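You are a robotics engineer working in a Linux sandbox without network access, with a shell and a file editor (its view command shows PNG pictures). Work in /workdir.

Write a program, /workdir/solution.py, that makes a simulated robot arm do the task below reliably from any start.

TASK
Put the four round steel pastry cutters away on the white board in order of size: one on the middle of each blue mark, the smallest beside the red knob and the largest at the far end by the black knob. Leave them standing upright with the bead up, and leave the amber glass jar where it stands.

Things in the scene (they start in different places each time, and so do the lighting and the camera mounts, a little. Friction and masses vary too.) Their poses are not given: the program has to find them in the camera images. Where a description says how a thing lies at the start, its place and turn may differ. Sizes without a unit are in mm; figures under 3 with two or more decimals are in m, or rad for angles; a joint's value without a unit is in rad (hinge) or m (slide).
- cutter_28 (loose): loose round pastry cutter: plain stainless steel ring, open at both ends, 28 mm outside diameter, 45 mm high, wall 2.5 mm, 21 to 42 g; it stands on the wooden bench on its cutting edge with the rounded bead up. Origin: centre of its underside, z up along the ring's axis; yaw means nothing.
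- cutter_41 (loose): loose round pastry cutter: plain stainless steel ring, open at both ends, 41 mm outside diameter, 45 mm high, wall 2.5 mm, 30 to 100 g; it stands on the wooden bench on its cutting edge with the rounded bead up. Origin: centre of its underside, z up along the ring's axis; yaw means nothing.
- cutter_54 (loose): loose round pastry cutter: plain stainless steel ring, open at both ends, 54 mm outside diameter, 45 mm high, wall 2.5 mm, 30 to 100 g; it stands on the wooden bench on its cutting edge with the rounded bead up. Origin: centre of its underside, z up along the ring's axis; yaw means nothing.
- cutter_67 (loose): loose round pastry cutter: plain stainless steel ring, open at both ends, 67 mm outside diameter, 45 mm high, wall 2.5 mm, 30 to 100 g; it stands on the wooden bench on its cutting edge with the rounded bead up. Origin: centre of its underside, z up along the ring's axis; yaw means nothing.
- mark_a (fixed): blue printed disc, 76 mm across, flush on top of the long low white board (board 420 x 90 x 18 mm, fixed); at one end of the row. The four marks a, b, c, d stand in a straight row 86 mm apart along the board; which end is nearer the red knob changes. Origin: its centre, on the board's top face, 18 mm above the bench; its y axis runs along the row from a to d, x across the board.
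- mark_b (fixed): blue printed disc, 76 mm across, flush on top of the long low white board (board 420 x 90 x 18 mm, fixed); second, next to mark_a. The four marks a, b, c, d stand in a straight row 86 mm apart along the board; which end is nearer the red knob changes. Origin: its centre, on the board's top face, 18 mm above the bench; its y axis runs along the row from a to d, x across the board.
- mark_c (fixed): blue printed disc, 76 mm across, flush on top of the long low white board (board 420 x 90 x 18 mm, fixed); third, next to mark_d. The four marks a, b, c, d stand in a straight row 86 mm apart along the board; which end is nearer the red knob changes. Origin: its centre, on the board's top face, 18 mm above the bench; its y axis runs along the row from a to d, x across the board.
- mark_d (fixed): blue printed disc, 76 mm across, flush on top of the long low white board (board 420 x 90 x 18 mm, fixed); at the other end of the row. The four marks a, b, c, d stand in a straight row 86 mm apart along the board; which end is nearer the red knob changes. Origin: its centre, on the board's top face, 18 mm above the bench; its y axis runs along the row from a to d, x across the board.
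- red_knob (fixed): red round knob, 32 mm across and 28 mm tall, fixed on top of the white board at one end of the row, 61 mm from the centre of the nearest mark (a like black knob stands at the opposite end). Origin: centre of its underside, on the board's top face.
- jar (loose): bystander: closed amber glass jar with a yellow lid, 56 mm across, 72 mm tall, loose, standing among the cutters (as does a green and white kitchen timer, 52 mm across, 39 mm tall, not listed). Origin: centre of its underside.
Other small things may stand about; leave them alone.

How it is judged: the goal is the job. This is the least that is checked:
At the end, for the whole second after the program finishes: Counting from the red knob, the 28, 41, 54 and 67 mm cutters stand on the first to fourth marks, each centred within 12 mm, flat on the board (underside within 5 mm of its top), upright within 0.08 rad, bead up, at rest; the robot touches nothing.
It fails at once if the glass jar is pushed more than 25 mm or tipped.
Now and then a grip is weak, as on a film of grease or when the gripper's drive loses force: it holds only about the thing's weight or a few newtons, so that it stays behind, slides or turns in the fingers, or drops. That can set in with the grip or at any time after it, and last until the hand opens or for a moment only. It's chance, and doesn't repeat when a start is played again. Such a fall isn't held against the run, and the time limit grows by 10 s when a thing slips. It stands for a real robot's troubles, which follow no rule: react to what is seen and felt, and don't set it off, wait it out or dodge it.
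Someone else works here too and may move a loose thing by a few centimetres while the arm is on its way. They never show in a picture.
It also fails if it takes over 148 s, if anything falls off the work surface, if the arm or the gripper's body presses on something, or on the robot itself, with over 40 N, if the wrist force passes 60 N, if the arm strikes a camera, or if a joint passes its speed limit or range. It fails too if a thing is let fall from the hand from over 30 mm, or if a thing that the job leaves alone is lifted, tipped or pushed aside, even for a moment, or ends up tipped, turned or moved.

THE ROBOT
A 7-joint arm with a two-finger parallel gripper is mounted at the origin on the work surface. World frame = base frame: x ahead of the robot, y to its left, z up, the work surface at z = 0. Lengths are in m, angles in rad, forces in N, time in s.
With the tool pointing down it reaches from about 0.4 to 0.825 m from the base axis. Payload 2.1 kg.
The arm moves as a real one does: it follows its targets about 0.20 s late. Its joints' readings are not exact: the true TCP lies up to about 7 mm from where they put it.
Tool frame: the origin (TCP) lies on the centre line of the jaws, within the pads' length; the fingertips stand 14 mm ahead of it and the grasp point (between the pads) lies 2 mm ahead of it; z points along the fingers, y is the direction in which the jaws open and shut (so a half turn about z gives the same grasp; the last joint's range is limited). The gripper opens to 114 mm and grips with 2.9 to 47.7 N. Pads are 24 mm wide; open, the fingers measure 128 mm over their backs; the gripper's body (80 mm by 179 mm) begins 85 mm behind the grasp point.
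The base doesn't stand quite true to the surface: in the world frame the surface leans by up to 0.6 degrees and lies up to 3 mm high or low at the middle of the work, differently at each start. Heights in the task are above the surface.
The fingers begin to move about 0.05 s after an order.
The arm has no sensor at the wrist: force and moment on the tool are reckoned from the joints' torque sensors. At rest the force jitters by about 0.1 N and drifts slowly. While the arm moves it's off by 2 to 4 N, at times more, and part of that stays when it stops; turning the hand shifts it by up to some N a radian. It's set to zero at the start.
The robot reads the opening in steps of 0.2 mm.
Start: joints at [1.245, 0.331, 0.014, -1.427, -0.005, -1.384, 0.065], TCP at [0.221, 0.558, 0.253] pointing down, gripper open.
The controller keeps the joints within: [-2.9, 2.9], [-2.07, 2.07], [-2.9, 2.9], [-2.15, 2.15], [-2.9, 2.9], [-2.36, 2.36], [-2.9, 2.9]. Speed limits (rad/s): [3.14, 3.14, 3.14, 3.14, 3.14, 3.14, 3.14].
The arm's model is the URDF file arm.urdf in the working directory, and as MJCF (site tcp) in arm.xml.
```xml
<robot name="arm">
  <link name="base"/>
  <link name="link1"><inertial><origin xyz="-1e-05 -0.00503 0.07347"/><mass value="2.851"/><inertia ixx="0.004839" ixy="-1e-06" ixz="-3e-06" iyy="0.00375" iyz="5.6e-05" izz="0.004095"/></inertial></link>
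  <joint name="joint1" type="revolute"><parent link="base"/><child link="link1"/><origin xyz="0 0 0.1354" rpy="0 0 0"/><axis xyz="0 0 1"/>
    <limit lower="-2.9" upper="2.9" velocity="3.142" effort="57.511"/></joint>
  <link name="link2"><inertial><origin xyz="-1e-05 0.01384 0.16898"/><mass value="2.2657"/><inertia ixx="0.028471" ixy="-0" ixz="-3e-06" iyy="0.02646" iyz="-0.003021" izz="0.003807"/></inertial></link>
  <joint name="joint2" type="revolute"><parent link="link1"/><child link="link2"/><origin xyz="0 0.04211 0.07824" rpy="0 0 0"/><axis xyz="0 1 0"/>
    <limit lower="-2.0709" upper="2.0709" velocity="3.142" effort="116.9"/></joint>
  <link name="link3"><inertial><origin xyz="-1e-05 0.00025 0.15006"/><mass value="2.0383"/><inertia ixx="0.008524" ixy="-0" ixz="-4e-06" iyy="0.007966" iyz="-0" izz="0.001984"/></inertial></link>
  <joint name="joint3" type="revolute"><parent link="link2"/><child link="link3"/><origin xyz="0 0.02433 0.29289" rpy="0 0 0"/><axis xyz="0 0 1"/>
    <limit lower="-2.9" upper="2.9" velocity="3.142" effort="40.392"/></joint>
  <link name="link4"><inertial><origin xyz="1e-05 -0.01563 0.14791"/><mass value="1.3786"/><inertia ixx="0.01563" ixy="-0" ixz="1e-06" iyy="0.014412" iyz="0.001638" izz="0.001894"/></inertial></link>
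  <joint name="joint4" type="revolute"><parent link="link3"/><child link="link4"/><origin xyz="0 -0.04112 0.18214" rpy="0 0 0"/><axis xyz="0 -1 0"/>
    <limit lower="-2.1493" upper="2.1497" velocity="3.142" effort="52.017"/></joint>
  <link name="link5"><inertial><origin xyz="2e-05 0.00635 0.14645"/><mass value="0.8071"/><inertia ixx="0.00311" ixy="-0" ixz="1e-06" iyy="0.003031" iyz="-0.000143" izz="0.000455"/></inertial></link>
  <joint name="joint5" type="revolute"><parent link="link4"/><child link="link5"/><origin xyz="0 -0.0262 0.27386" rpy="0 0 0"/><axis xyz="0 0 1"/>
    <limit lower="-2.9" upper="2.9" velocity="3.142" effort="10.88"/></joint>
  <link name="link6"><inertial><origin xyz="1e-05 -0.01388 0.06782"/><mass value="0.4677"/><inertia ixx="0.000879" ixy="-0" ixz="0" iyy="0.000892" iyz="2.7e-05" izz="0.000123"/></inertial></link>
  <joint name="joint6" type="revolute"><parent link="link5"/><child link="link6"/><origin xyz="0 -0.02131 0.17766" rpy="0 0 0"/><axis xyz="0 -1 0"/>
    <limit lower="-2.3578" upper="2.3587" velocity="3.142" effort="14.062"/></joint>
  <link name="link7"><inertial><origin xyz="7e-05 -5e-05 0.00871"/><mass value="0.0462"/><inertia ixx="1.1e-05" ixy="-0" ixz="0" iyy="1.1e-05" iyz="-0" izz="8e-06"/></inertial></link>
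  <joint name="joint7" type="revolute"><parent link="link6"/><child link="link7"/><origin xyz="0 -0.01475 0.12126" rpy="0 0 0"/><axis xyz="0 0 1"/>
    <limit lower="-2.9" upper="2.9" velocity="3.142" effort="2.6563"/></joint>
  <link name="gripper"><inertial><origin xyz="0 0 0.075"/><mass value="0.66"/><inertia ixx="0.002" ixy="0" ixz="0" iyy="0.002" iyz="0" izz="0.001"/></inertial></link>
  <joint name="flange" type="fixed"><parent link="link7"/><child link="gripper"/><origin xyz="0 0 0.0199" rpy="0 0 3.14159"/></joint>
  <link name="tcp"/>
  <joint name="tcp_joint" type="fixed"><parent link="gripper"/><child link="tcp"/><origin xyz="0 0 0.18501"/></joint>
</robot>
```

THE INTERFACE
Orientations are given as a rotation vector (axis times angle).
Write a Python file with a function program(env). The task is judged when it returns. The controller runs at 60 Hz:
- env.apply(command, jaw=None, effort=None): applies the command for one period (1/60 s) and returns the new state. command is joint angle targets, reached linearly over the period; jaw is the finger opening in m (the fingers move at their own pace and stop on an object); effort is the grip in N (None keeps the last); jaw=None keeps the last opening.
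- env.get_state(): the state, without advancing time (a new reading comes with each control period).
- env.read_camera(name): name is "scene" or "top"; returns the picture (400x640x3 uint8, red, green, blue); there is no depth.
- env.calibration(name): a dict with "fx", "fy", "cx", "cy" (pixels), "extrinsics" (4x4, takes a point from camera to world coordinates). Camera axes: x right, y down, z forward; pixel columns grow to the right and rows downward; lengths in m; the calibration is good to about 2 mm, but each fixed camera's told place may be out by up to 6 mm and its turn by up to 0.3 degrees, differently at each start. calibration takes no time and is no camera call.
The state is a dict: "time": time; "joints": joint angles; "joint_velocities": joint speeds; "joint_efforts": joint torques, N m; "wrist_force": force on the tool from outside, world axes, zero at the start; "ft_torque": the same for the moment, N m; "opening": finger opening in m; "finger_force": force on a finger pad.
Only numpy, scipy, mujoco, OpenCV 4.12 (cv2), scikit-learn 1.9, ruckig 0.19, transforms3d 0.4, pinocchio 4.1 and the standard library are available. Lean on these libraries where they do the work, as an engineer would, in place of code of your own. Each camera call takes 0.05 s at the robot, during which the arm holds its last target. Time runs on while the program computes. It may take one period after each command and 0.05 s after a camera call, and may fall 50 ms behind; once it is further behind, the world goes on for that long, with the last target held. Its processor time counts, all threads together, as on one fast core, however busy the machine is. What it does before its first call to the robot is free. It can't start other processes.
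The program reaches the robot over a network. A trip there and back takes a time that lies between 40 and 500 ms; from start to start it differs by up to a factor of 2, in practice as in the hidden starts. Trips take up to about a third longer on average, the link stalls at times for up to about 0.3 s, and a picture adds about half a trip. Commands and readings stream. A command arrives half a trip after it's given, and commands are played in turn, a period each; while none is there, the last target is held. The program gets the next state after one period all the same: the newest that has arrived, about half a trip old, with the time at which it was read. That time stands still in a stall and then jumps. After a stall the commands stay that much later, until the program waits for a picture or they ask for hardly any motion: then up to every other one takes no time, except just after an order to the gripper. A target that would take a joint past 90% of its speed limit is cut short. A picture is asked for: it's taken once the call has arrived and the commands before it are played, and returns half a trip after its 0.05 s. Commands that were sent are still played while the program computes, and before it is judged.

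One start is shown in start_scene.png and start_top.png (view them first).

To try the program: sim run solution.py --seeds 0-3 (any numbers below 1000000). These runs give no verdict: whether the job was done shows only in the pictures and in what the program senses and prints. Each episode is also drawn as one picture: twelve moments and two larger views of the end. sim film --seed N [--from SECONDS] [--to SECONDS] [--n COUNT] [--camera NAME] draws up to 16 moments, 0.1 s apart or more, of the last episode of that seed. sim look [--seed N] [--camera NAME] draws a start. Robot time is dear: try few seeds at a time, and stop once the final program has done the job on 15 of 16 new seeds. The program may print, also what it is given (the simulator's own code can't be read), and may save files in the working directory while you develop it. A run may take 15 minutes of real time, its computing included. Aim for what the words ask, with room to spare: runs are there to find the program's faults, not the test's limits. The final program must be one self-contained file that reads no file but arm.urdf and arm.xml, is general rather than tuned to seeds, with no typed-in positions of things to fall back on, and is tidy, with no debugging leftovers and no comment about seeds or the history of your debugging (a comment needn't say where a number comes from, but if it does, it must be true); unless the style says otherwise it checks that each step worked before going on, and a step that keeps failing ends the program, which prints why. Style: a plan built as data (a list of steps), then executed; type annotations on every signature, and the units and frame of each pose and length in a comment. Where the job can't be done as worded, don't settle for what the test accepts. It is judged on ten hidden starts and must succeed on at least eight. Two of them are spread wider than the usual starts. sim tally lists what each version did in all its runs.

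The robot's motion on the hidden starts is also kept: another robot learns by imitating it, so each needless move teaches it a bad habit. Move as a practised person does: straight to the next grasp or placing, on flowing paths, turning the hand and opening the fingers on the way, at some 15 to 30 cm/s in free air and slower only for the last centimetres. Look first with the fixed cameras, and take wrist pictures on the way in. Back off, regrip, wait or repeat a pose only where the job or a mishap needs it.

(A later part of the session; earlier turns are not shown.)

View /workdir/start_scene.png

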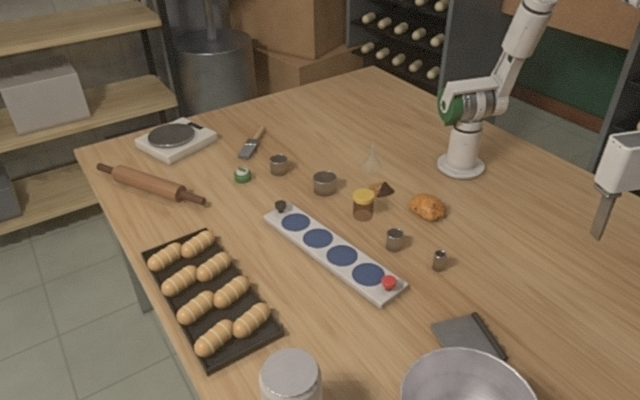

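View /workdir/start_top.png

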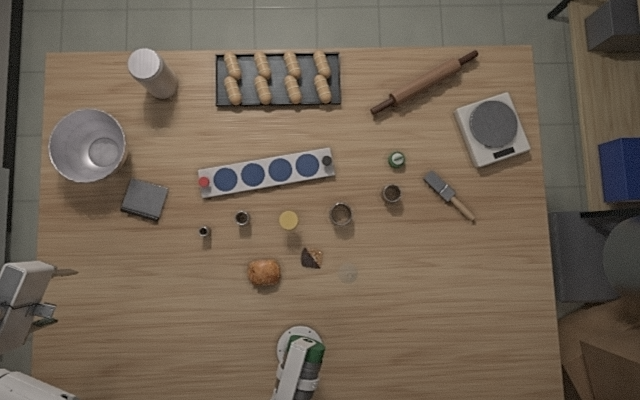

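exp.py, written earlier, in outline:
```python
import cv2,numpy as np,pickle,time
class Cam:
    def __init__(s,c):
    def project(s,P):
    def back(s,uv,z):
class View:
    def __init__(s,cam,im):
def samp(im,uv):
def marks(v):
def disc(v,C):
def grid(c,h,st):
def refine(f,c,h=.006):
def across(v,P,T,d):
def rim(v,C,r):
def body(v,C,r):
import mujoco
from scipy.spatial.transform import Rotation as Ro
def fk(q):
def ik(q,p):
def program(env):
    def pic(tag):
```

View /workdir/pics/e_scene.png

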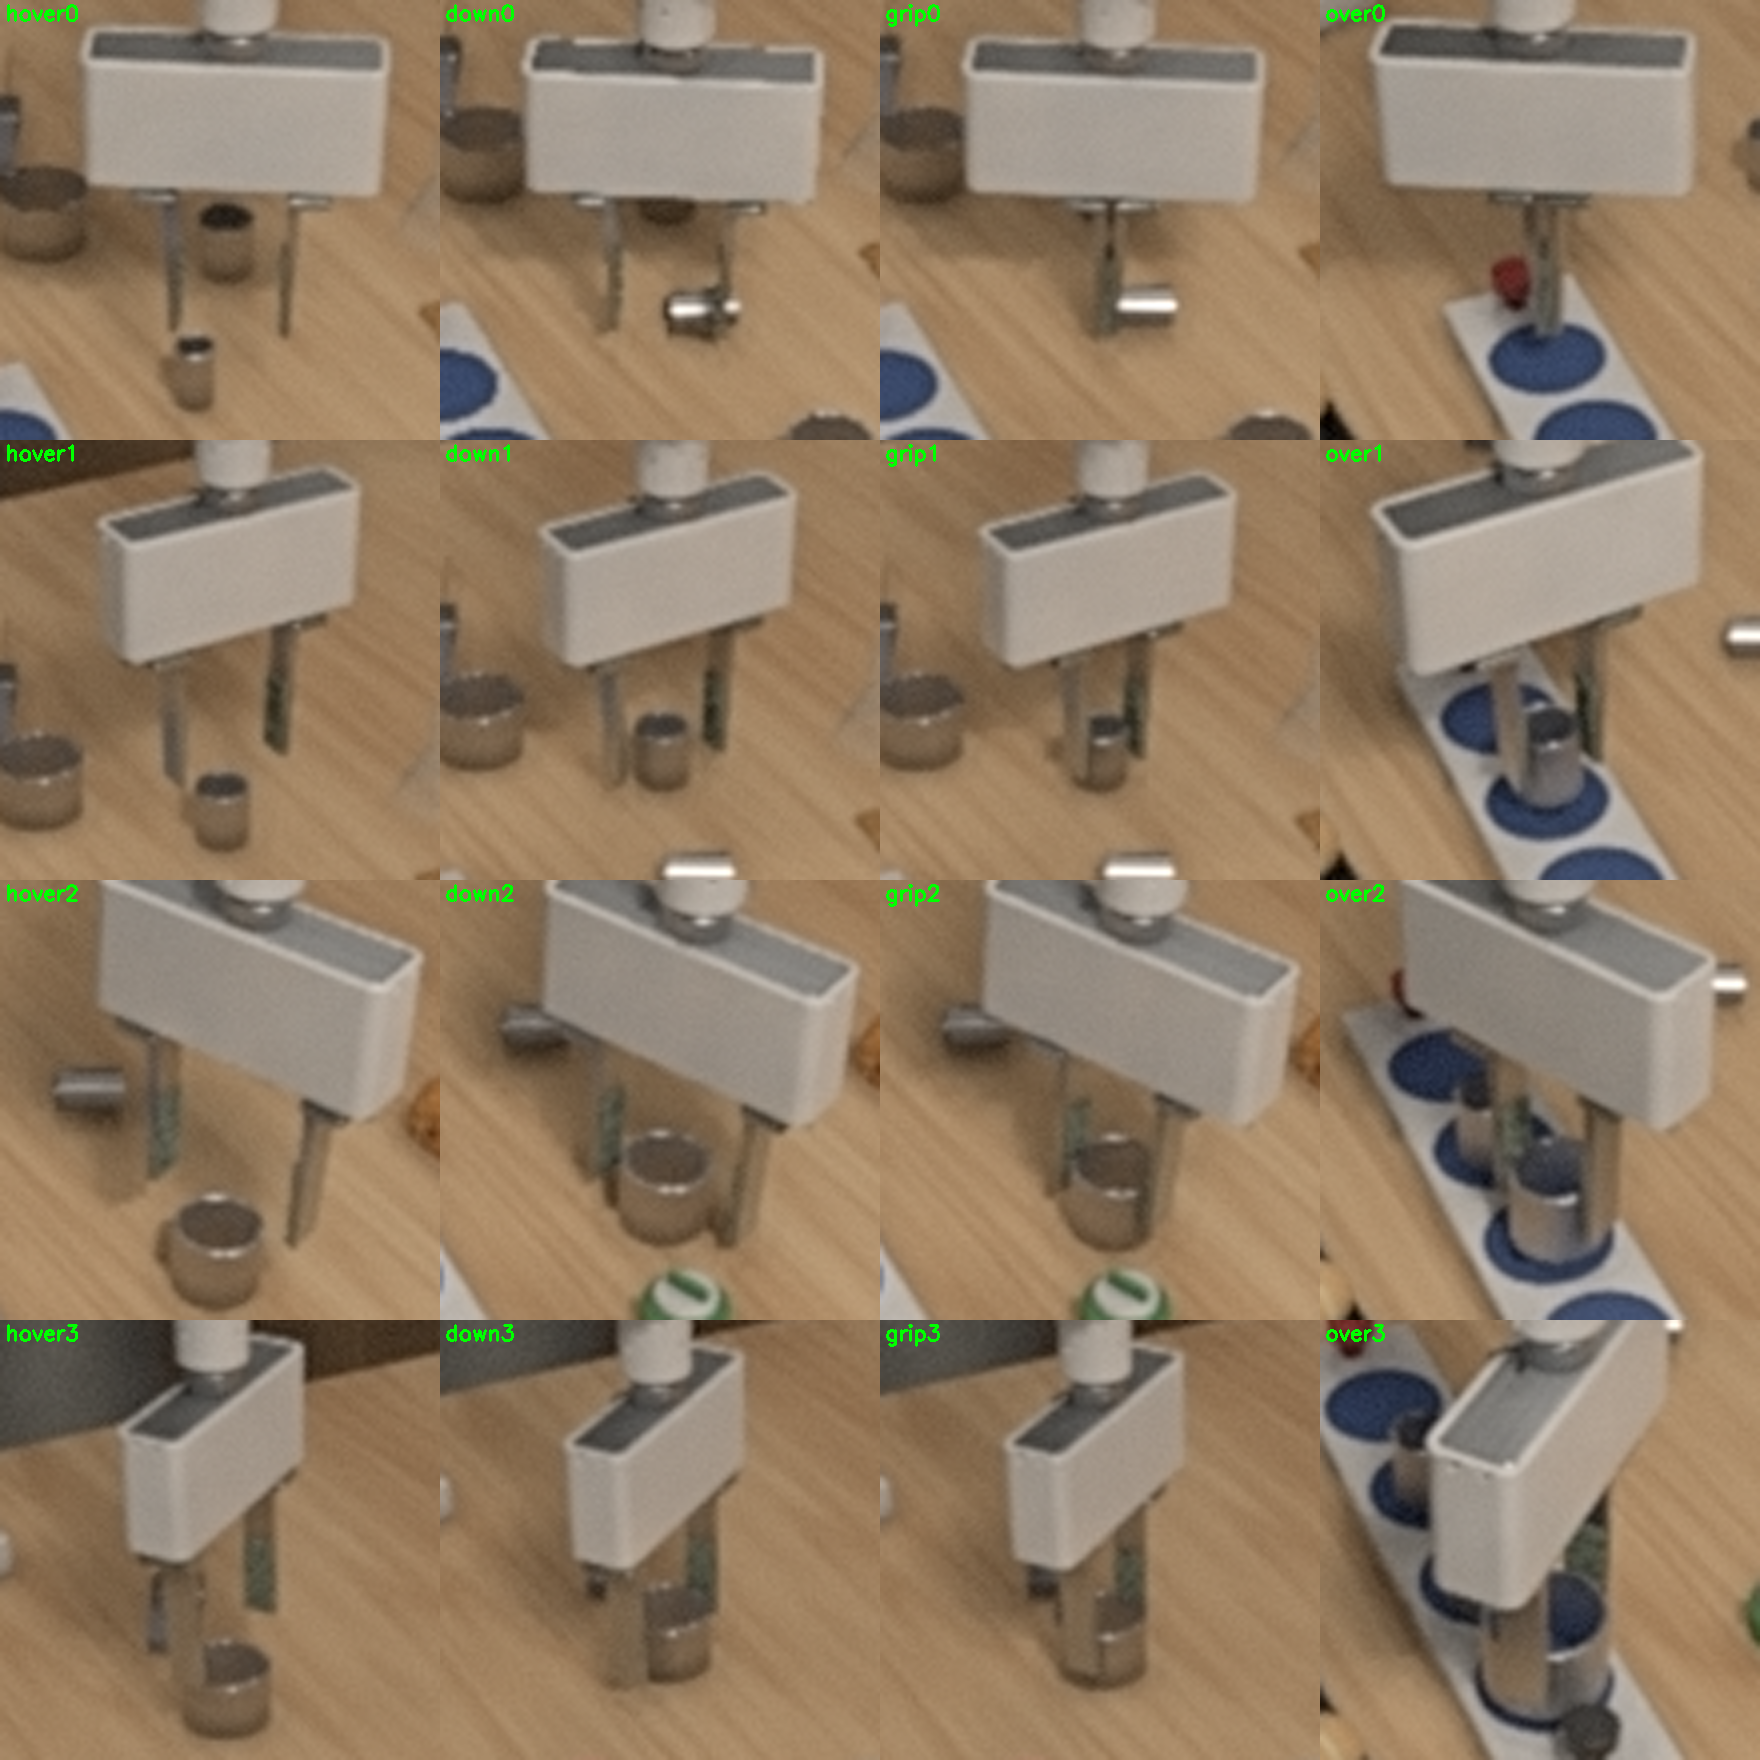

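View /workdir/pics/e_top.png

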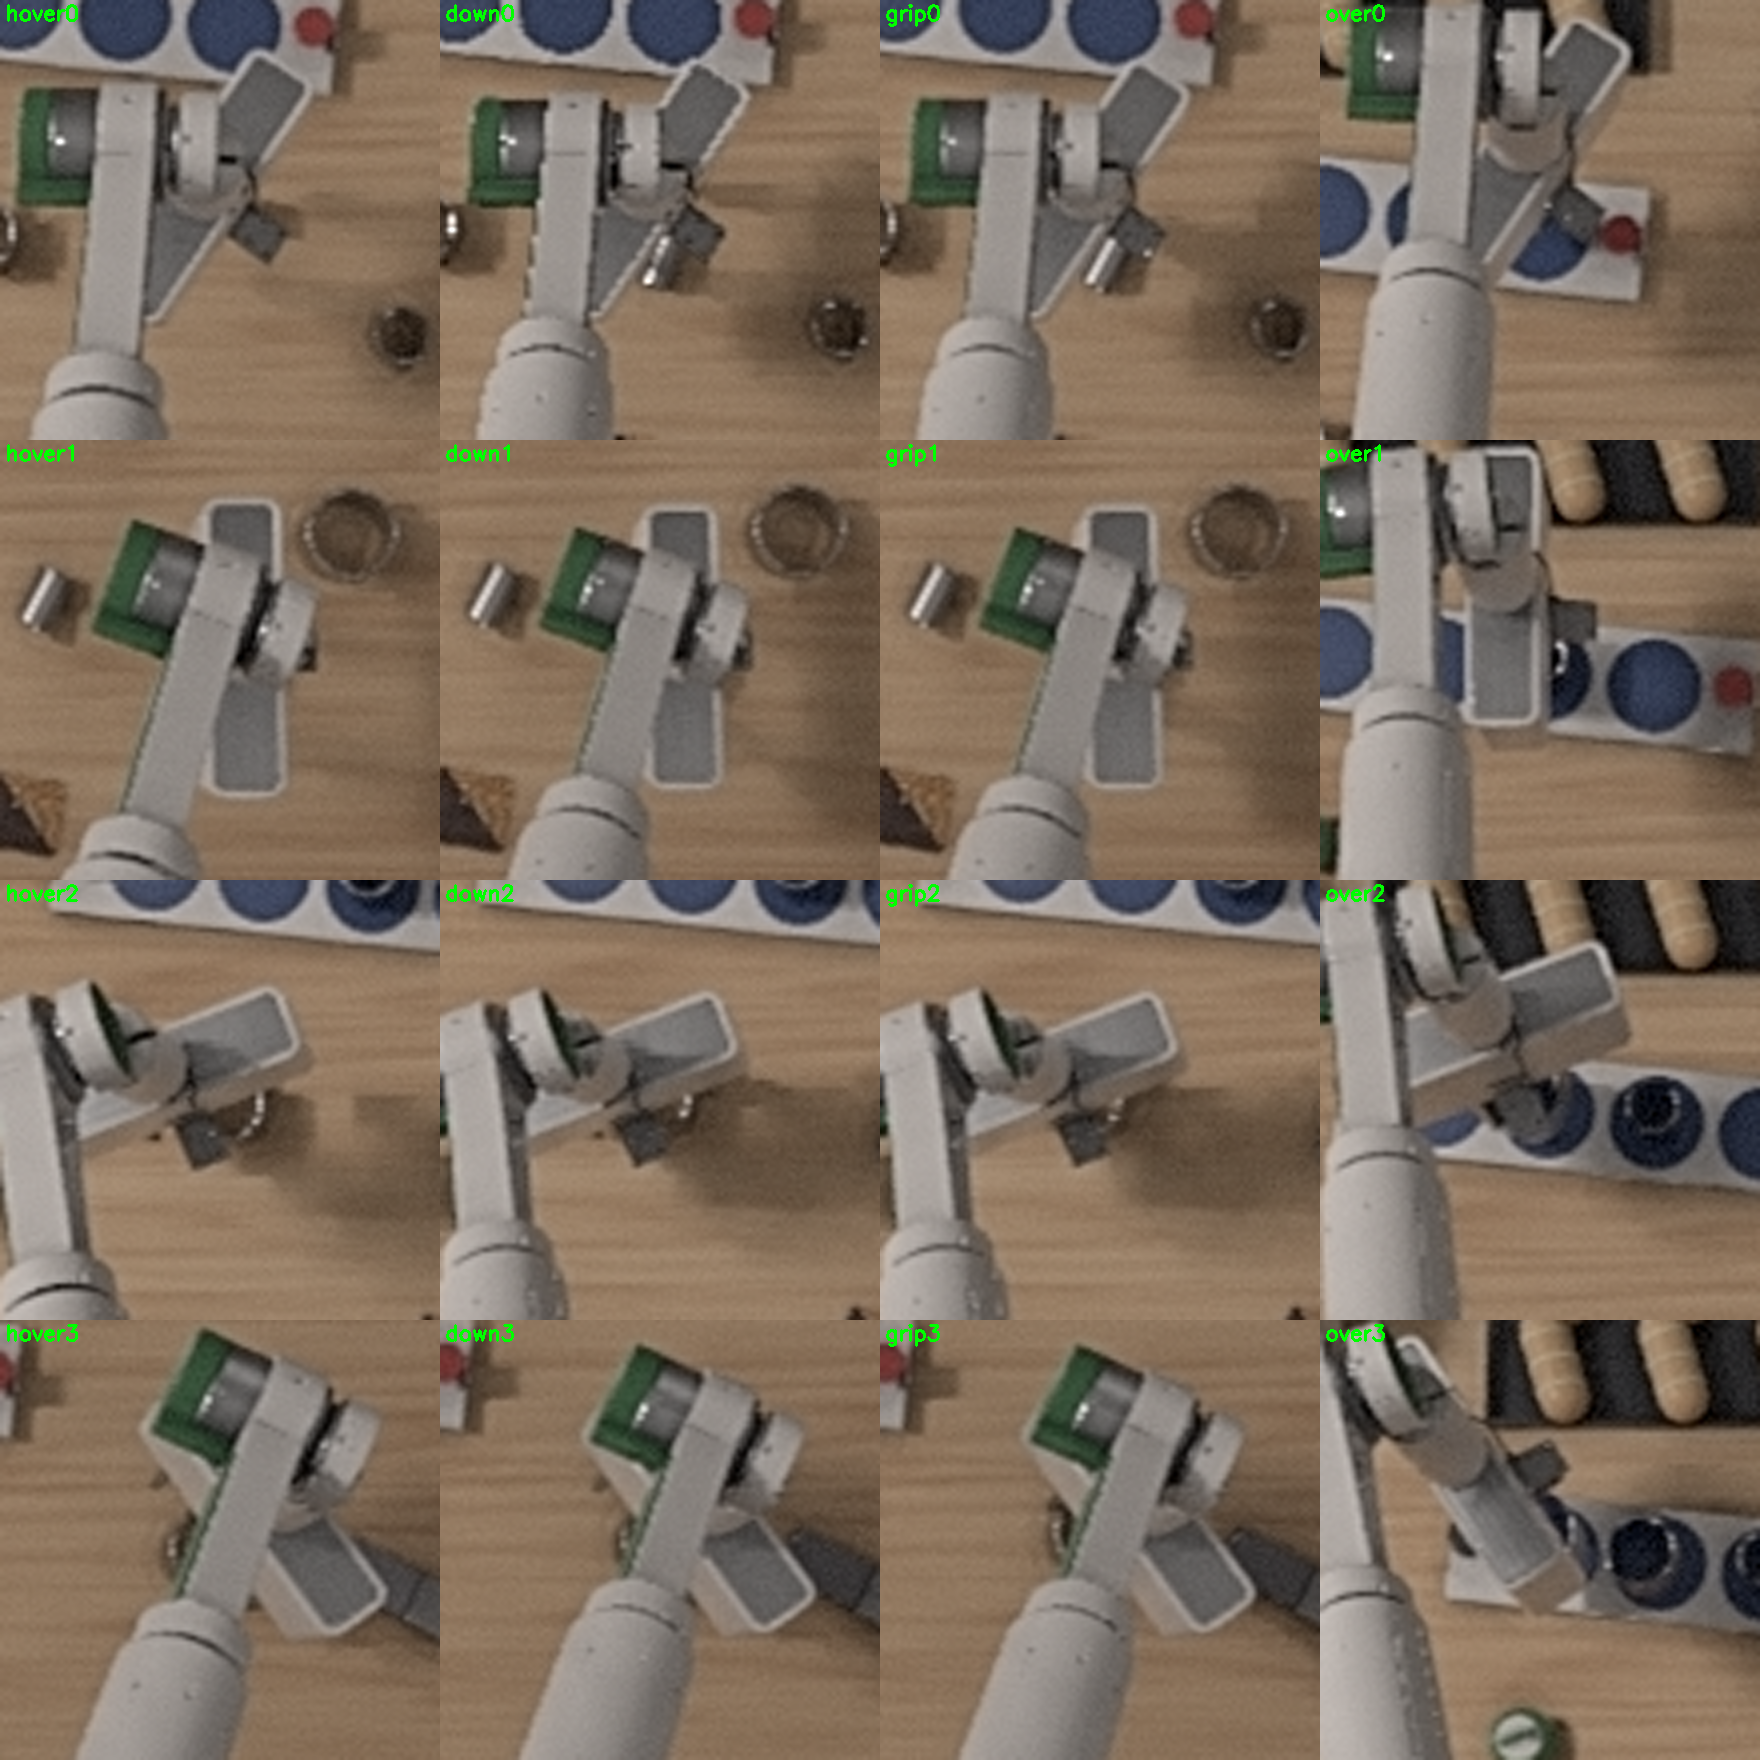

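```bash
cd /workdir; cat > hand.py <<'E'
from exp import *
from scipy.optimize import minimize
np.set_printoptions(suppress=True,linewidth=200)
d=pickle.load(open('data/e0.pkl','rb'))
P=[(tag,c,View(Cam(d['cal'][c]),im),fk(st['joints'])) for tag,c,im,st in d['pics'] if tag not in('start','end') and tag[:4]!='grip']
def outline(a,b,c,z):
    t=np.linspace(0,2*np.pi,24,endpoint=False)+np.pi/24
    return np.c_[np.sign(np.cos(t))*(a-c)+c*np.cos(t),np.sign(np.sin(t))*(b-c)+c*np.sin(t),z+0*t]
def resamp(uv,n=80):
    h=cv2.convexHull(uv.astype(np.float32))[:,0]; h=np.r_[h,h[:1]]; s=np.r_[0,np.linalg.norm(np.diff(h,axis=0),axis=1).cumsum()]
    u=np.linspace(0,s[-1],n,endpoint=False); p=np.c_[np.interp(u,s,h[:,0]),np.interp(u,s,h[:,1])]
    t=np.roll(p,-1,0)-np.roll(p,1,0); t/=np.linalg.norm(t,axis=1,keepdims=True); return p,np.c_[t[:,1],-t[:,0]]
def fit(v,x,R,m):
    a,b,c,z1,w,a0,b0=m/1e3
    pr=lambda P:v.cam.project(x+P@R.T)
    p,n=resamp(pr(np.r_[outline(a,b,c,-z1),outline(a0,b0,c,-.083)])); p2,n2=resamp(pr(outline(a-w,b-w,c-w/2,-z1)))
    B=v.L[...,2].copy()
    def sc(S):
        S=S[:,None,:2]
        return np.tanh((samp(B,p-n*.8+S)-samp(B,p+n*.8+S))/.3).mean(1)+np.tanh((samp(B,p2+n2*.8+S)-samp(B,p2-n2*.8+S))/.3).mean(1)
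    s=np.zeros(3)
    for h,st in((8,1),(1,.25),(.2,.05)):
        S=grid(s,h,st); k=sc(S); s=S[k.argmax()]
    return s[:2],k.max(),np.r_[p,p2]+s[:2]
m=np.array([22,86,8,165,4,22,86.])
best=max(((np.mean([fit(v,*T,np.array([a,b,8,z,4,a,b]))[1] for _,_,v,T in P[:12]]),a,b,z) for a in(20,23,26) for b in(82,85,88) for z in(155,160,165,170,175)));print(best)
_,a,b,z=best; m=np.array([a,b,8,z,4,a,b],float)
r=minimize(lambda m:-np.mean([fit(v,*T,m)[1] for _,_,v,T in P]),m,method='Nelder-Mead',options=dict(maxfev=400,initial_simplex=np.r_[m[None],m+1.5*np.eye(7)]));print(r.x,r.fun)
ims=[]
for tag,c,v,T in P:
    s,k,p=fit(v,*T,r.x);print(tag,c,s.round(2),round(k,2))
    if tag[:5]=='hover':
        im=cv2.resize(v.rgb[...,::-1].astype(np.uint8),None,fx=4,fy=4,interpolation=cv2.INTER_CUBIC)
        for q in p: cv2.circle(im,tuple(((q+.5)*4).astype(int).tolist()),1,(0,0,255),-1)
        ims.append(cv2.getRectSubPix(im,(440,440),tuple((p.mean(0)*4).round().tolist())))
cv2.imwrite('pics/h.png',np.vstack([np.hstack(ims[::2]),np.hstack(ims[1::2])]))
ims=[]
for c in('top','scene'):
    cam=Cam(d['cal'][c]); im=np.mean([p[2] for p in d['pics'] if p[1]==c and p[0] in('end','hover3','down3','grip3')][-1 if c=='top' else 0:],0).astype(np.uint8)
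    e=[p[2] for p in d['pics'] if p[1]==c][-1]
    for I,X in((im,[.455,-.055,.014]),(e,d['mk'][1]+[0,0,.02]),(e,d['mk'][3]+[0,0,.02])):
        u=cam.project(np.array(X)).astype(int); ims.append(cv2.resize(I[u[1]-20:u[1]+20,u[0]-20:u[0]+20,::-1],None,fx=14,fy=14,interpolation=cv2.INTER_CUBIC))
cv2.imwrite('pics/z.png',np.vstack([np.hstack(ims[:3]),np.hstack(ims[3:])]))
E
python3 hand.py
```

View /workdir/pics/h.png

View /workdir/pics/z.png

```text
(np.float32(0.95443755), 23, 88, 165)
[ 24.97149732  92.05249654   9.01833969 167.53434887   6.56328518  22.14633111  86.88973929] -0.9947948455810547
hover0 top [-2.9  -2.15] 0.71
hover0 scene [ 3.35 -4.2 ] 1.33
down0 top [-2.45 -2.05] 0.66
down0 scene [ 3.2  -3.95] 1.38
over0 top [-2.2  -4.15] 0.64
over0 scene [ 3.  -3.7] 1.44
hover1 top [-0.9 -1.8] 0.88
hover1 scene [ 2.2 -3.9] 1.29
down1 top [-1.05 -1.85] 0.9
down1 scene [ 2.35 -3.65] 1.33
over1 top [-3.4 -3.1] 1.04
over1 scene [ 3.4  -3.75] 1.33
hover2 top [-3.65 -1.65] 0.48
hover2 scene [ 4.75 -4.75] 1.17
down2 top [-3.6 -1.4] 0.53
down2 scene [ 4.7 -4.4] 1.14
over2 top [-4.3  -2.55] 0.61
over2 scene [ 4.5 -3.9] 1.16
hover3 top [-0.7  -2.95] 0.68
hover3 scene [ 1.55 -3.15] 1.39
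down3 top [-1.1  -2.85] 0.68
down3 scene [ 1.7  -3.15] 1.29
over3 top [-8.6  -9.05] 0.67
over3 scene [ 5.3 -4. ] 1.12
```

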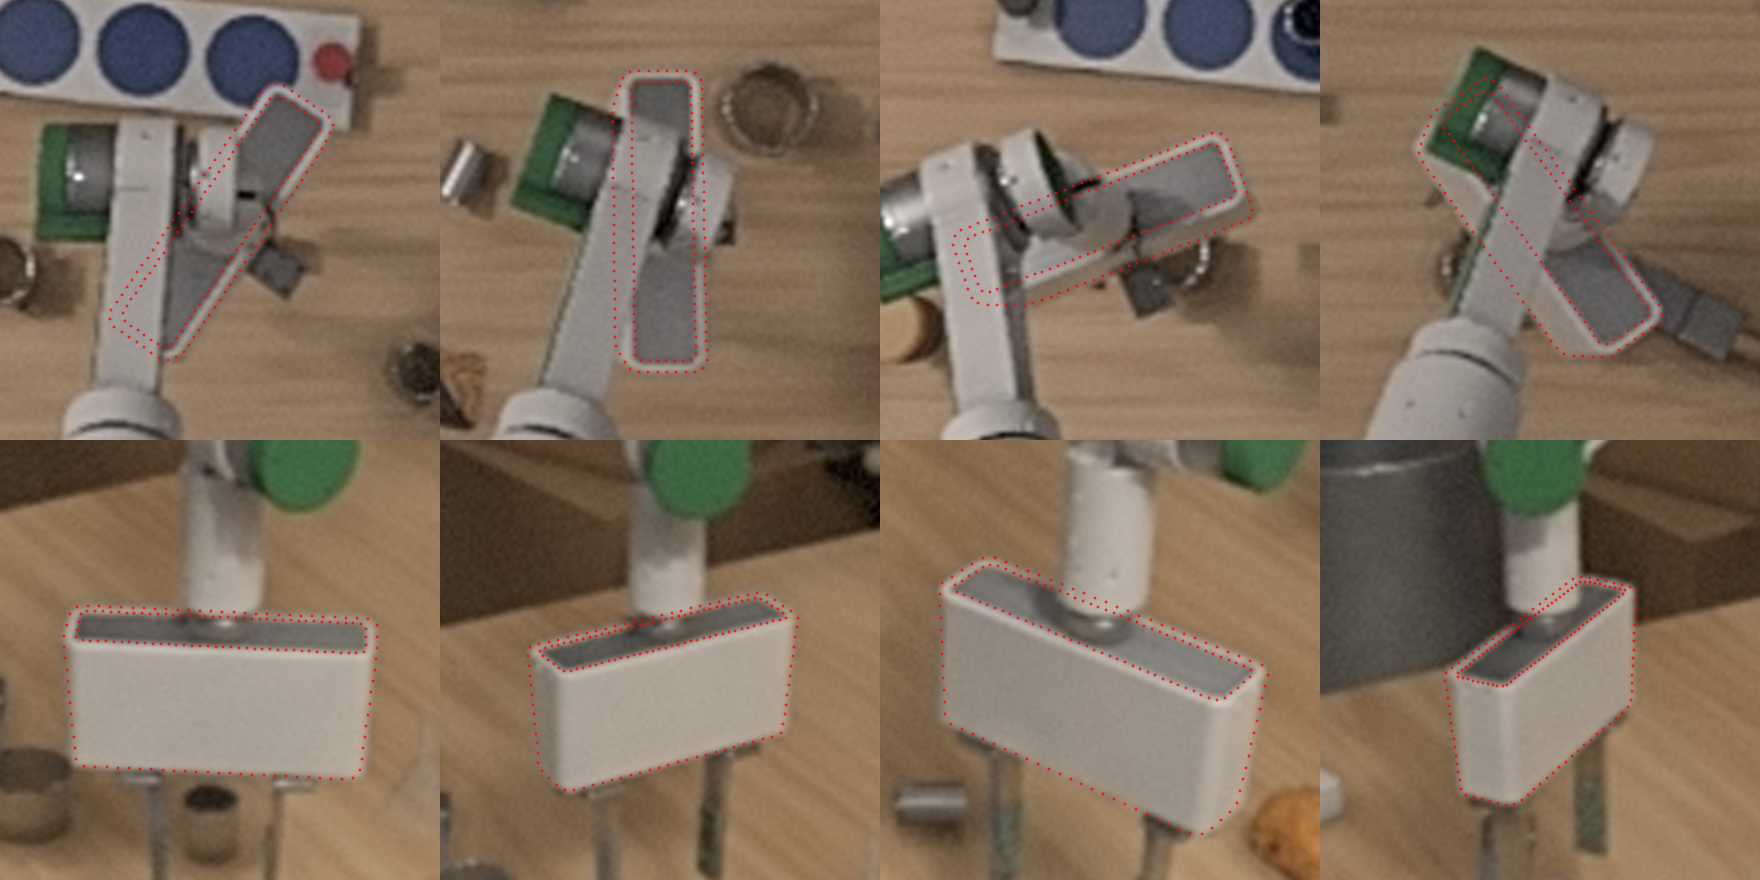

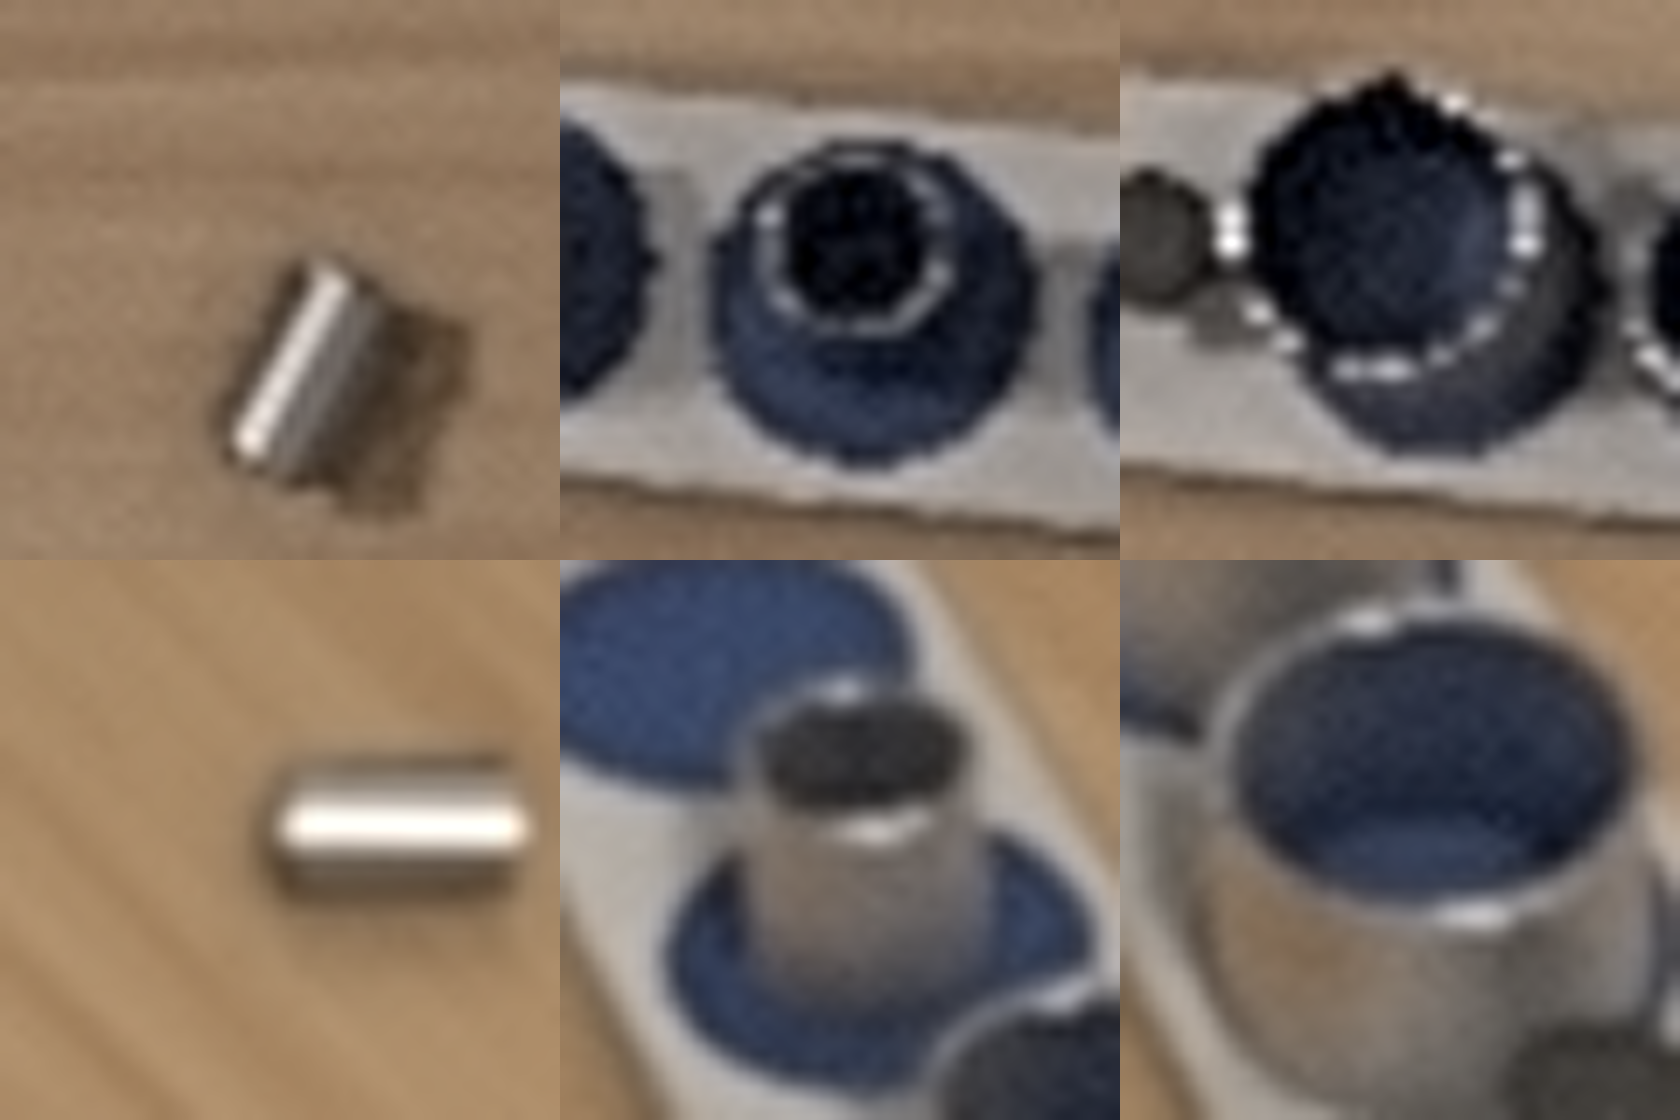

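```bash
cd /workdir; sed '/^m=np.array(\[22/,$d' hand.py > hand2.py; sed -i 's/B=v.L\[...,2\].copy()/B=v.rgb[...,2]*(.3\/40)/' hand2.py; cat >> hand2.py <<'E'
ex=lambda m:np.r_[m,m[:2]]
m=np.array([23,89.5,8,166,4.])
r=minimize(lambda m:-np.mean([fit(v,*T,ex(m))[1] for _,c,v,T in P if c=='scene']),m,method='Nelder-Mead',options=dict(maxfev=300,initial_simplex=np.r_[m[None],m+1.5*np.eye(5)]));print(r.x,r.fun)
ims=[]
ST={(t,c):s for t,c,_,s in d['pics']}
for tag,c,v,(x,R) in P:
    s,k,p=fit(v,x,R,ex(r.x));print(tag,c,s.round(2),round(k,2))
    if tag[:5]=='hover' and c=='scene':
        o=ST[tag,c]['opening']/2; K=8
        im=cv2.resize(v.rgb[...,::-1].astype(np.uint8),None,fx=K,fy=K,interpolation=cv2.INTER_CUBIC)
        f=v.cam.project(x+np.array([[a,b,.014] for a in(-.012,.012) for b in(-o,o)])@R.T)+s
        for q in np.r_[p,f]: cv2.circle(im,tuple(((q+.5)*K).astype(int).tolist()),2,(0,0,255),-1)
        ims.append(cv2.getRectSubPix(im,(720,800),tuple((p.mean(0)*K+[0,200]).round().tolist())))
cv2.imwrite('pics/h.png',np.vstack([np.hstack(ims[:2]),np.hstack(ims[2:])]))
E
python3 hand2.py
```

View /workdir/pics/h.png

```text
[ 25.08505392  91.476787    14.49385982 165.18272802   7.05413552] -1.250667929649353
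hover0 top [-1.85 -3.15] 0.54
hover0 scene [ 3.35 -5.1 ] 1.3
down0 top [-1.9  -3.15] 0.48
down0 scene [ 3.25 -4.8 ] 1.37
over0 top [-1.7 -4.7] 0.58
over0 scene [ 2.75 -4.6 ] 1.39
hover1 top [-0.85 -1.95] 0.68
hover1 scene [ 2.45 -4.8 ] 1.25
down1 top [-0.9 -2. ] 0.68
down1 scene [ 2.45 -4.5 ] 1.29
over1 top [-3.5 -3.8] 0.89
over1 scene [ 3.65 -4.75] 1.31
hover2 top [-2.55 -2.2 ] 0.36
hover2 scene [ 4.85 -5.7 ] 1.16
down2 top [ 1.65 -3.7 ] 0.43
down2 scene [ 4.7  -5.35] 1.12
over2 top [-2.95 -3.4 ] 0.52
over2 scene [ 4.35 -5.  ] 1.14
hover3 top [ 0.1  -2.75] 0.55
hover3 scene [ 1.55 -4.05] 1.34
down3 top [-0.   -2.55] 0.56
down3 scene [ 1.7  -3.95] 1.23
over3 top [-5.5  -4.35] 0.56
over3 scene [ 5.25 -5.2 ] 1.08
```

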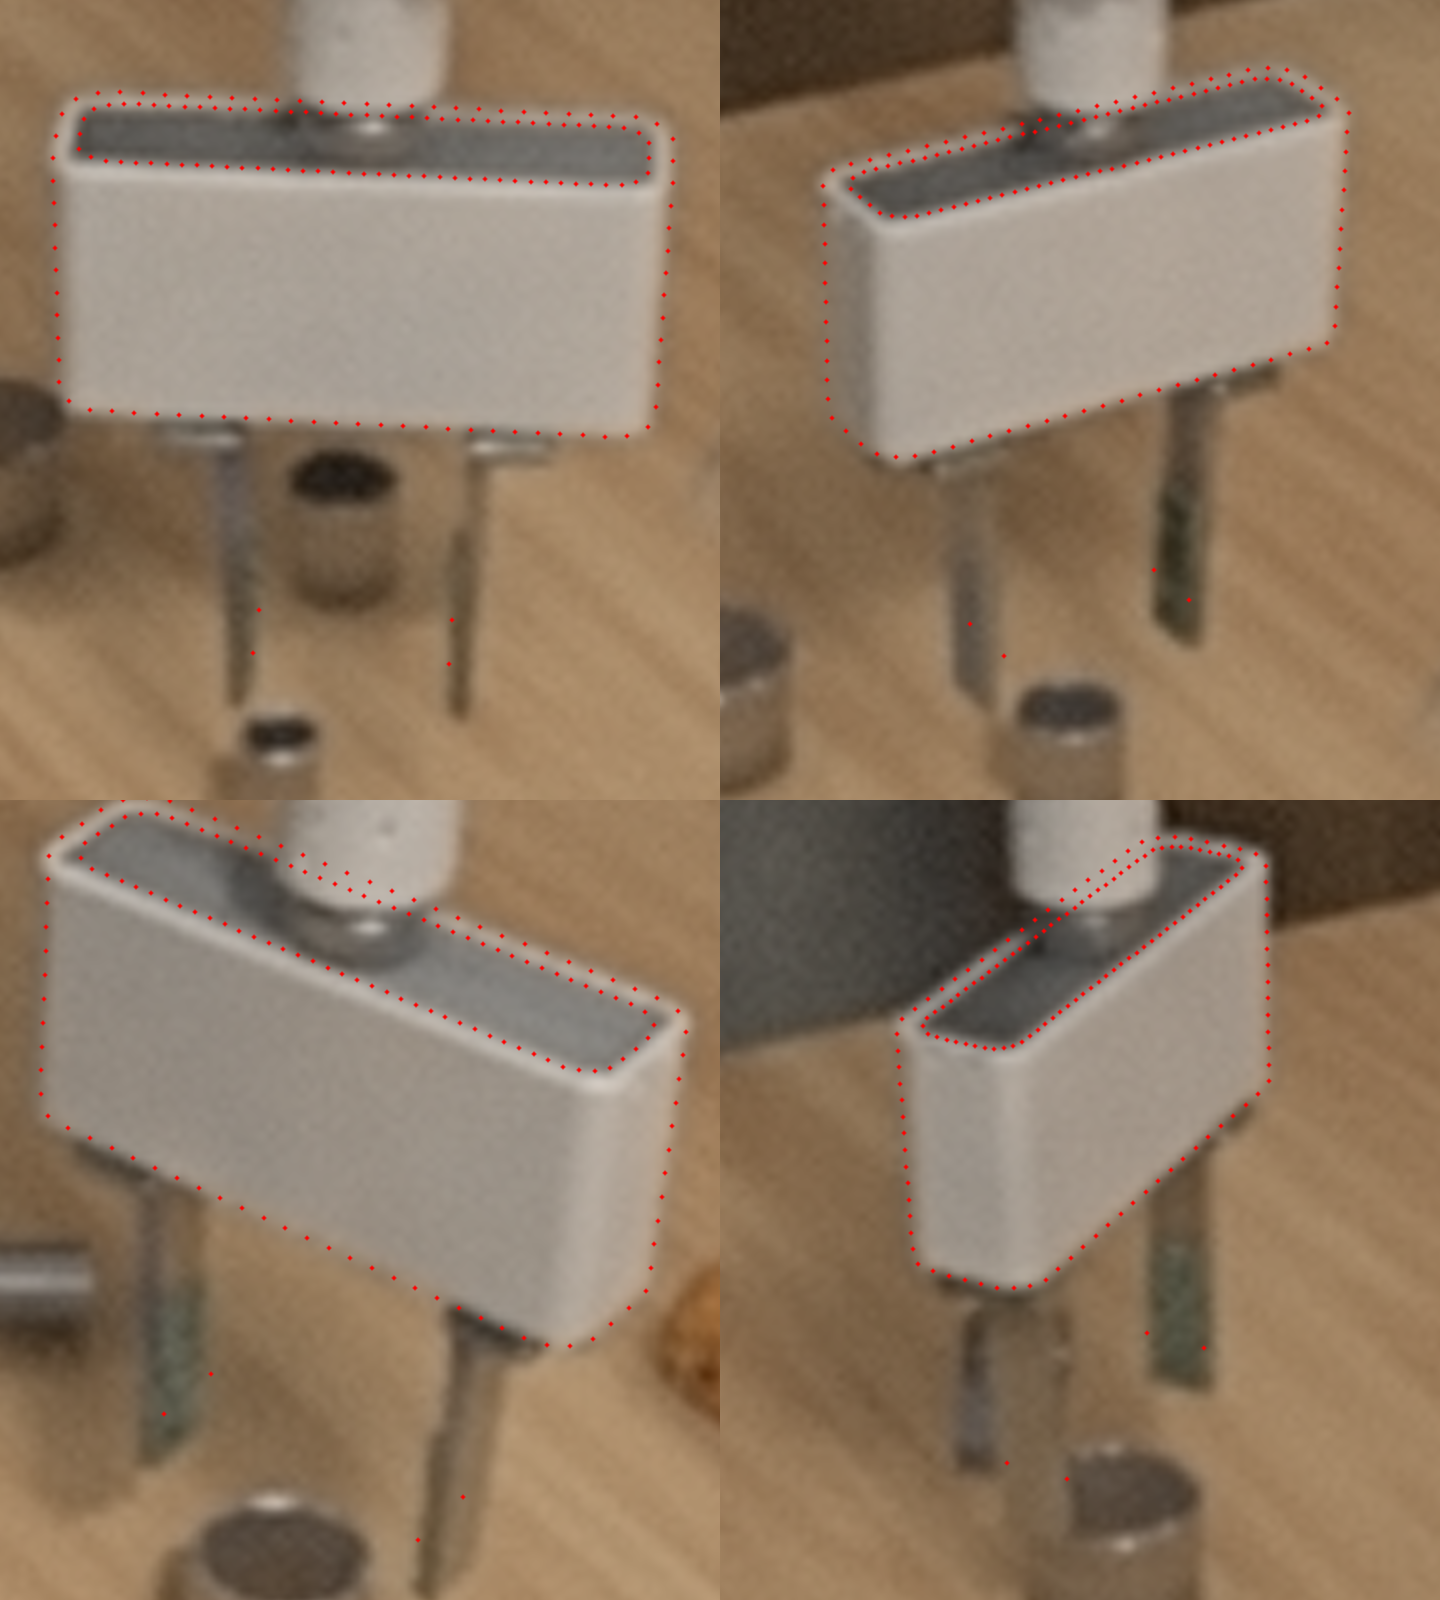

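```bash
cd /workdir; sed -i 's/-\.083/-.102/; s/8,166,4\./12,184,6./; s/ if c==.scene.\]),m,/]),m,/' hand2.py; python3 hand2.py
```

View /workdir/pics/h.png

```text
[ 24.12794461  90.33316301  11.73462636 183.65437329   5.57347825] -0.9357593655586243
hover0 top [-2.4  -1.65] 0.61
hover0 scene [3.15 1.85] 1.28
down0 top [-2.2 -1.9] 0.56
down0 scene [2.85 1.85] 1.34
over0 top [-2.7 -1.4] 0.61
over0 scene [3.2  2.45] 1.36
hover1 top [-1.8  -1.55] 0.85
hover1 scene [2.35 1.75] 1.2
down1 top [-1.85 -1.45] 0.84
down1 scene [2.25 1.75] 1.23
over1 top [-2.85 -1.35] 0.95
over1 scene [3.85 2.5 ] 1.28
hover2 top [-2.4 -0.8] 0.37
hover2 scene [4.2 1.7] 1.17
down2 top [-1.95 -0.95] 0.44
down2 scene [4.05 1.65] 1.14
over2 top [-3.1  -0.75] 0.58
over2 scene [4.45 2.45] 1.17
hover3 top [-1.75 -1.85] 0.65
hover3 scene [2.05 2.3 ] 1.31
down3 top [-1.9  -2.05] 0.66
down3 scene [2.05 2.15] 1.2
over3 top [-7. -7.] 0.56
over3 scene [5.35 2.45] 1.11
```

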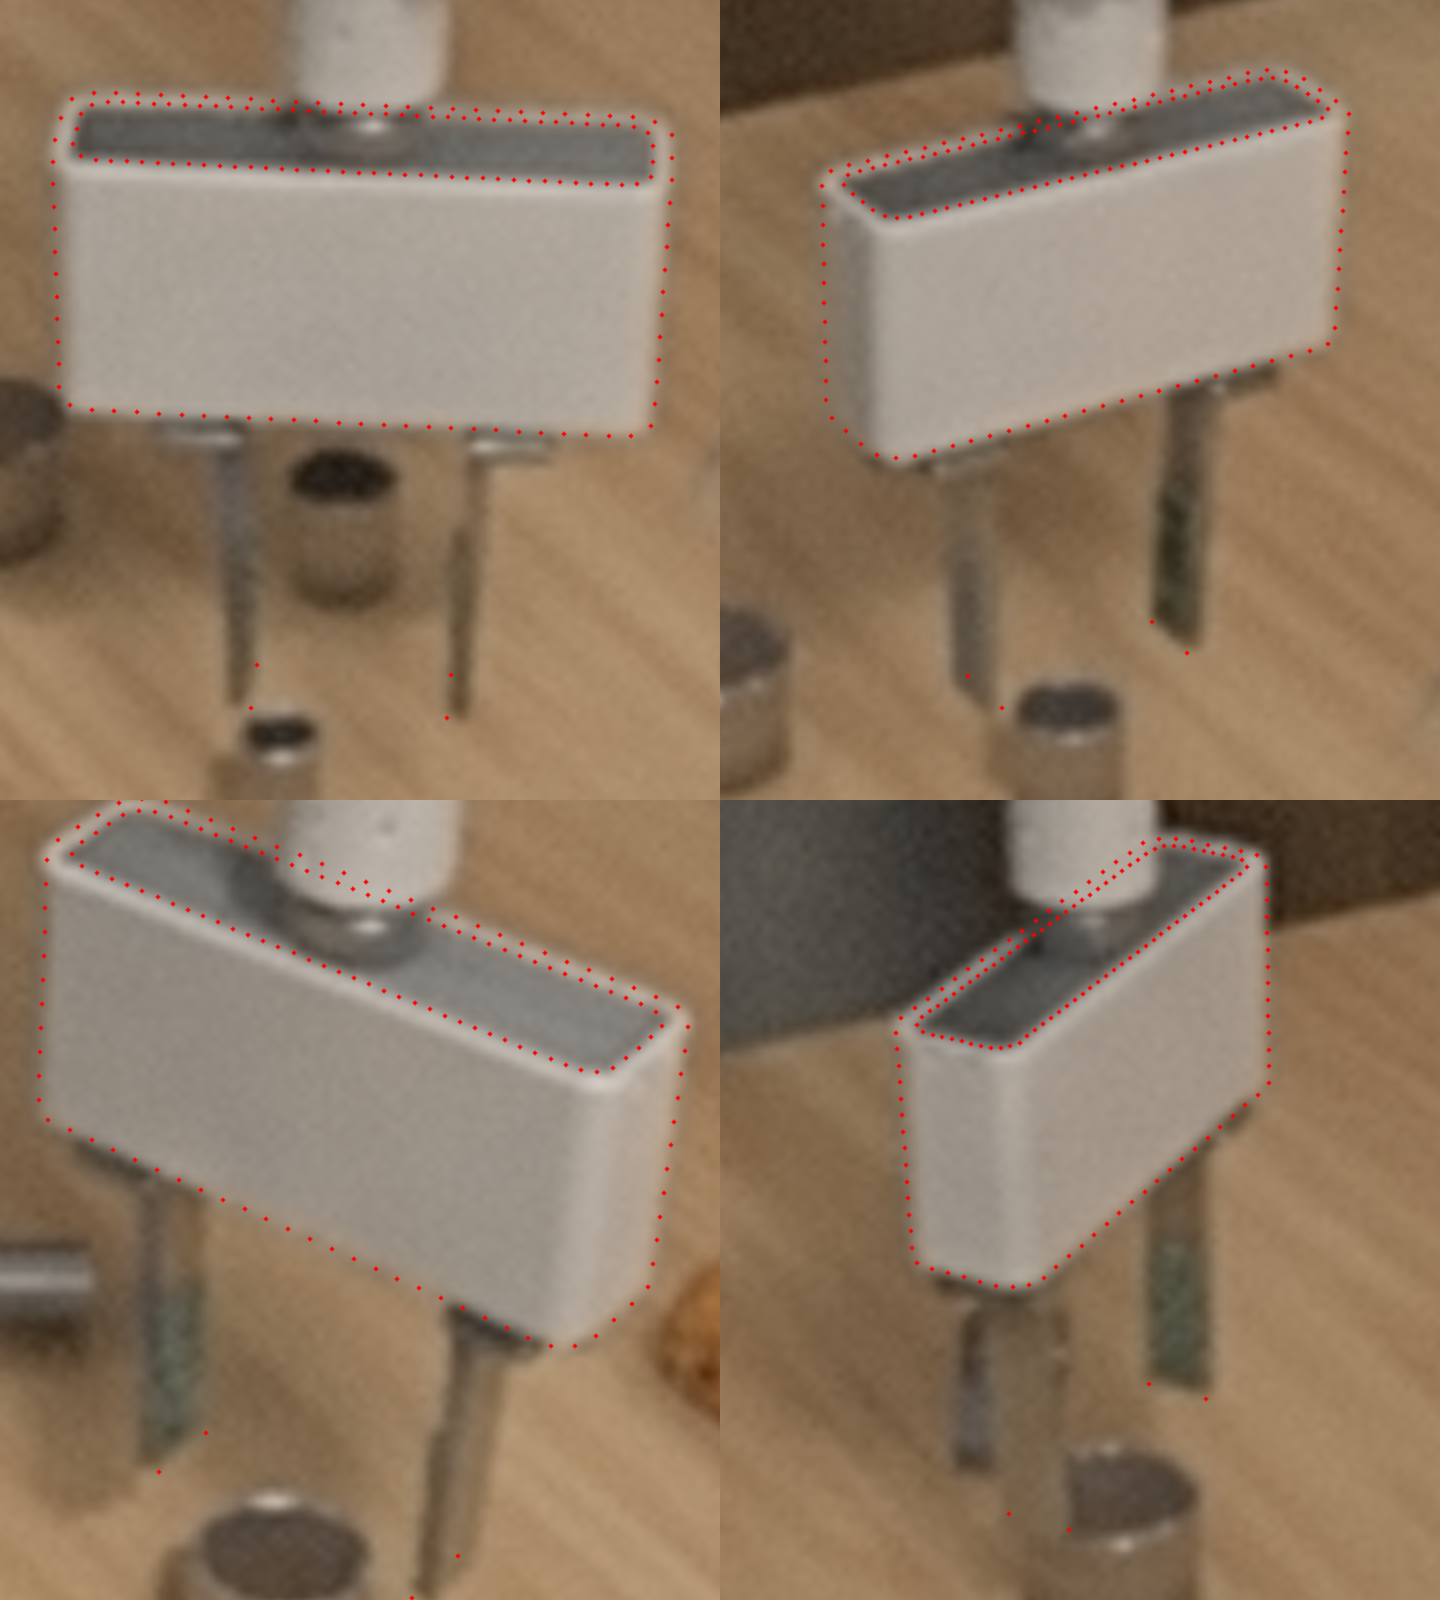

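```bash
cd /workdir; cat > reach.py <<'E'
from exp import *
from scipy.optimize import least_squares
np.set_printoptions(suppress=True,linewidth=200,precision=2)
def sol(r,z,q3,yaw=-.4):
    y=np.array([np.cos(yaw),np.sin(yaw),0]); zz=np.array([0,0,-1.]); G=np.c_[np.cross(y,zz),y,zz]
    def f(q):
        x,R=fk(q); return np.r_[x-[r,0,z],(R-G).ravel(),q[2]-q3]
    return least_squares(f,[0,.3,0,-2,0,-.8,-1.1]).x
for q3 in(-.9,-.6,-.3,0,.3,.6,.9,1.2):
    print(q3,[round(sol(r,.028,q3)[3],3) for r in(.36,.38,.4,.42,.44,.46)],sol(.4,.028,q3))
print(sol(.4,.085,0),sol(.75,.14,0))
E
python3 reach.py
```

```text
-0.9 [np.float64(-2.154), np.float64(-2.105), np.float64(-2.057), np.float64(-2.008), np.float64(-1.958), np.float64(-1.908)] [ 0.85  0.49 -0.9  -2.06  0.52 -0.83 -1.53]
-0.6 [np.float64(-2.196), np.float64(-2.149), np.float64(-2.101), np.float64(-2.052), np.float64(-2.003), np.float64(-1.953)] [ 0.63  0.33 -0.6  -2.1   0.27 -0.78 -1.31]
-0.3 [np.float64(-2.241), np.float64(-2.195), np.float64(-2.148), np.float64(-2.1), np.float64(-2.052), np.float64(-2.003)] [ 0.37  0.24 -0.3  -2.15  0.1  -0.77 -1.17]
0 [np.float64(-2.287), np.float64(-2.242), np.float64(-2.196), np.float64(-2.15), np.float64(-2.103), np.float64(-2.055)] [ 0.09  0.18 -0.   -2.2  -0.   -0.76 -1.08]
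0.3 [np.float64(-2.332), np.float64(-2.288), np.float64(-2.244), np.float64(-2.198), np.float64(-2.152), np.float64(-2.105)] [-0.18  0.14  0.3  -2.24 -0.06 -0.76 -1.01]
0.6 [np.float64(-2.372), np.float64(-2.33), np.float64(-2.287), np.float64(-2.243), np.float64(-2.198), np.float64(-2.152)] [-0.45  0.12  0.6  -2.29 -0.09 -0.76 -0.96]
0.9 [np.float64(-2.407), np.float64(-2.366), np.float64(-2.325), np.float64(-2.282), np.float64(-2.239), np.float64(-2.194)] [-0.72  0.1   0.9  -2.32 -0.11 -0.76 -0.91]
1.2 [np.float64(-2.431), np.float64(-2.393), np.float64(-2.354), np.float64(-2.314), np.float64(-2.272), np.float64(-2.229)] [-0.97  0.09  1.2  -2.35 -0.12 -0.76 -0.86]
[ 0.09  0.09 -0.   -2.14  0.   -0.91 -1.08] [ 0.05  0.71  0.   -1.1   0.   -1.33 -1.12]
```

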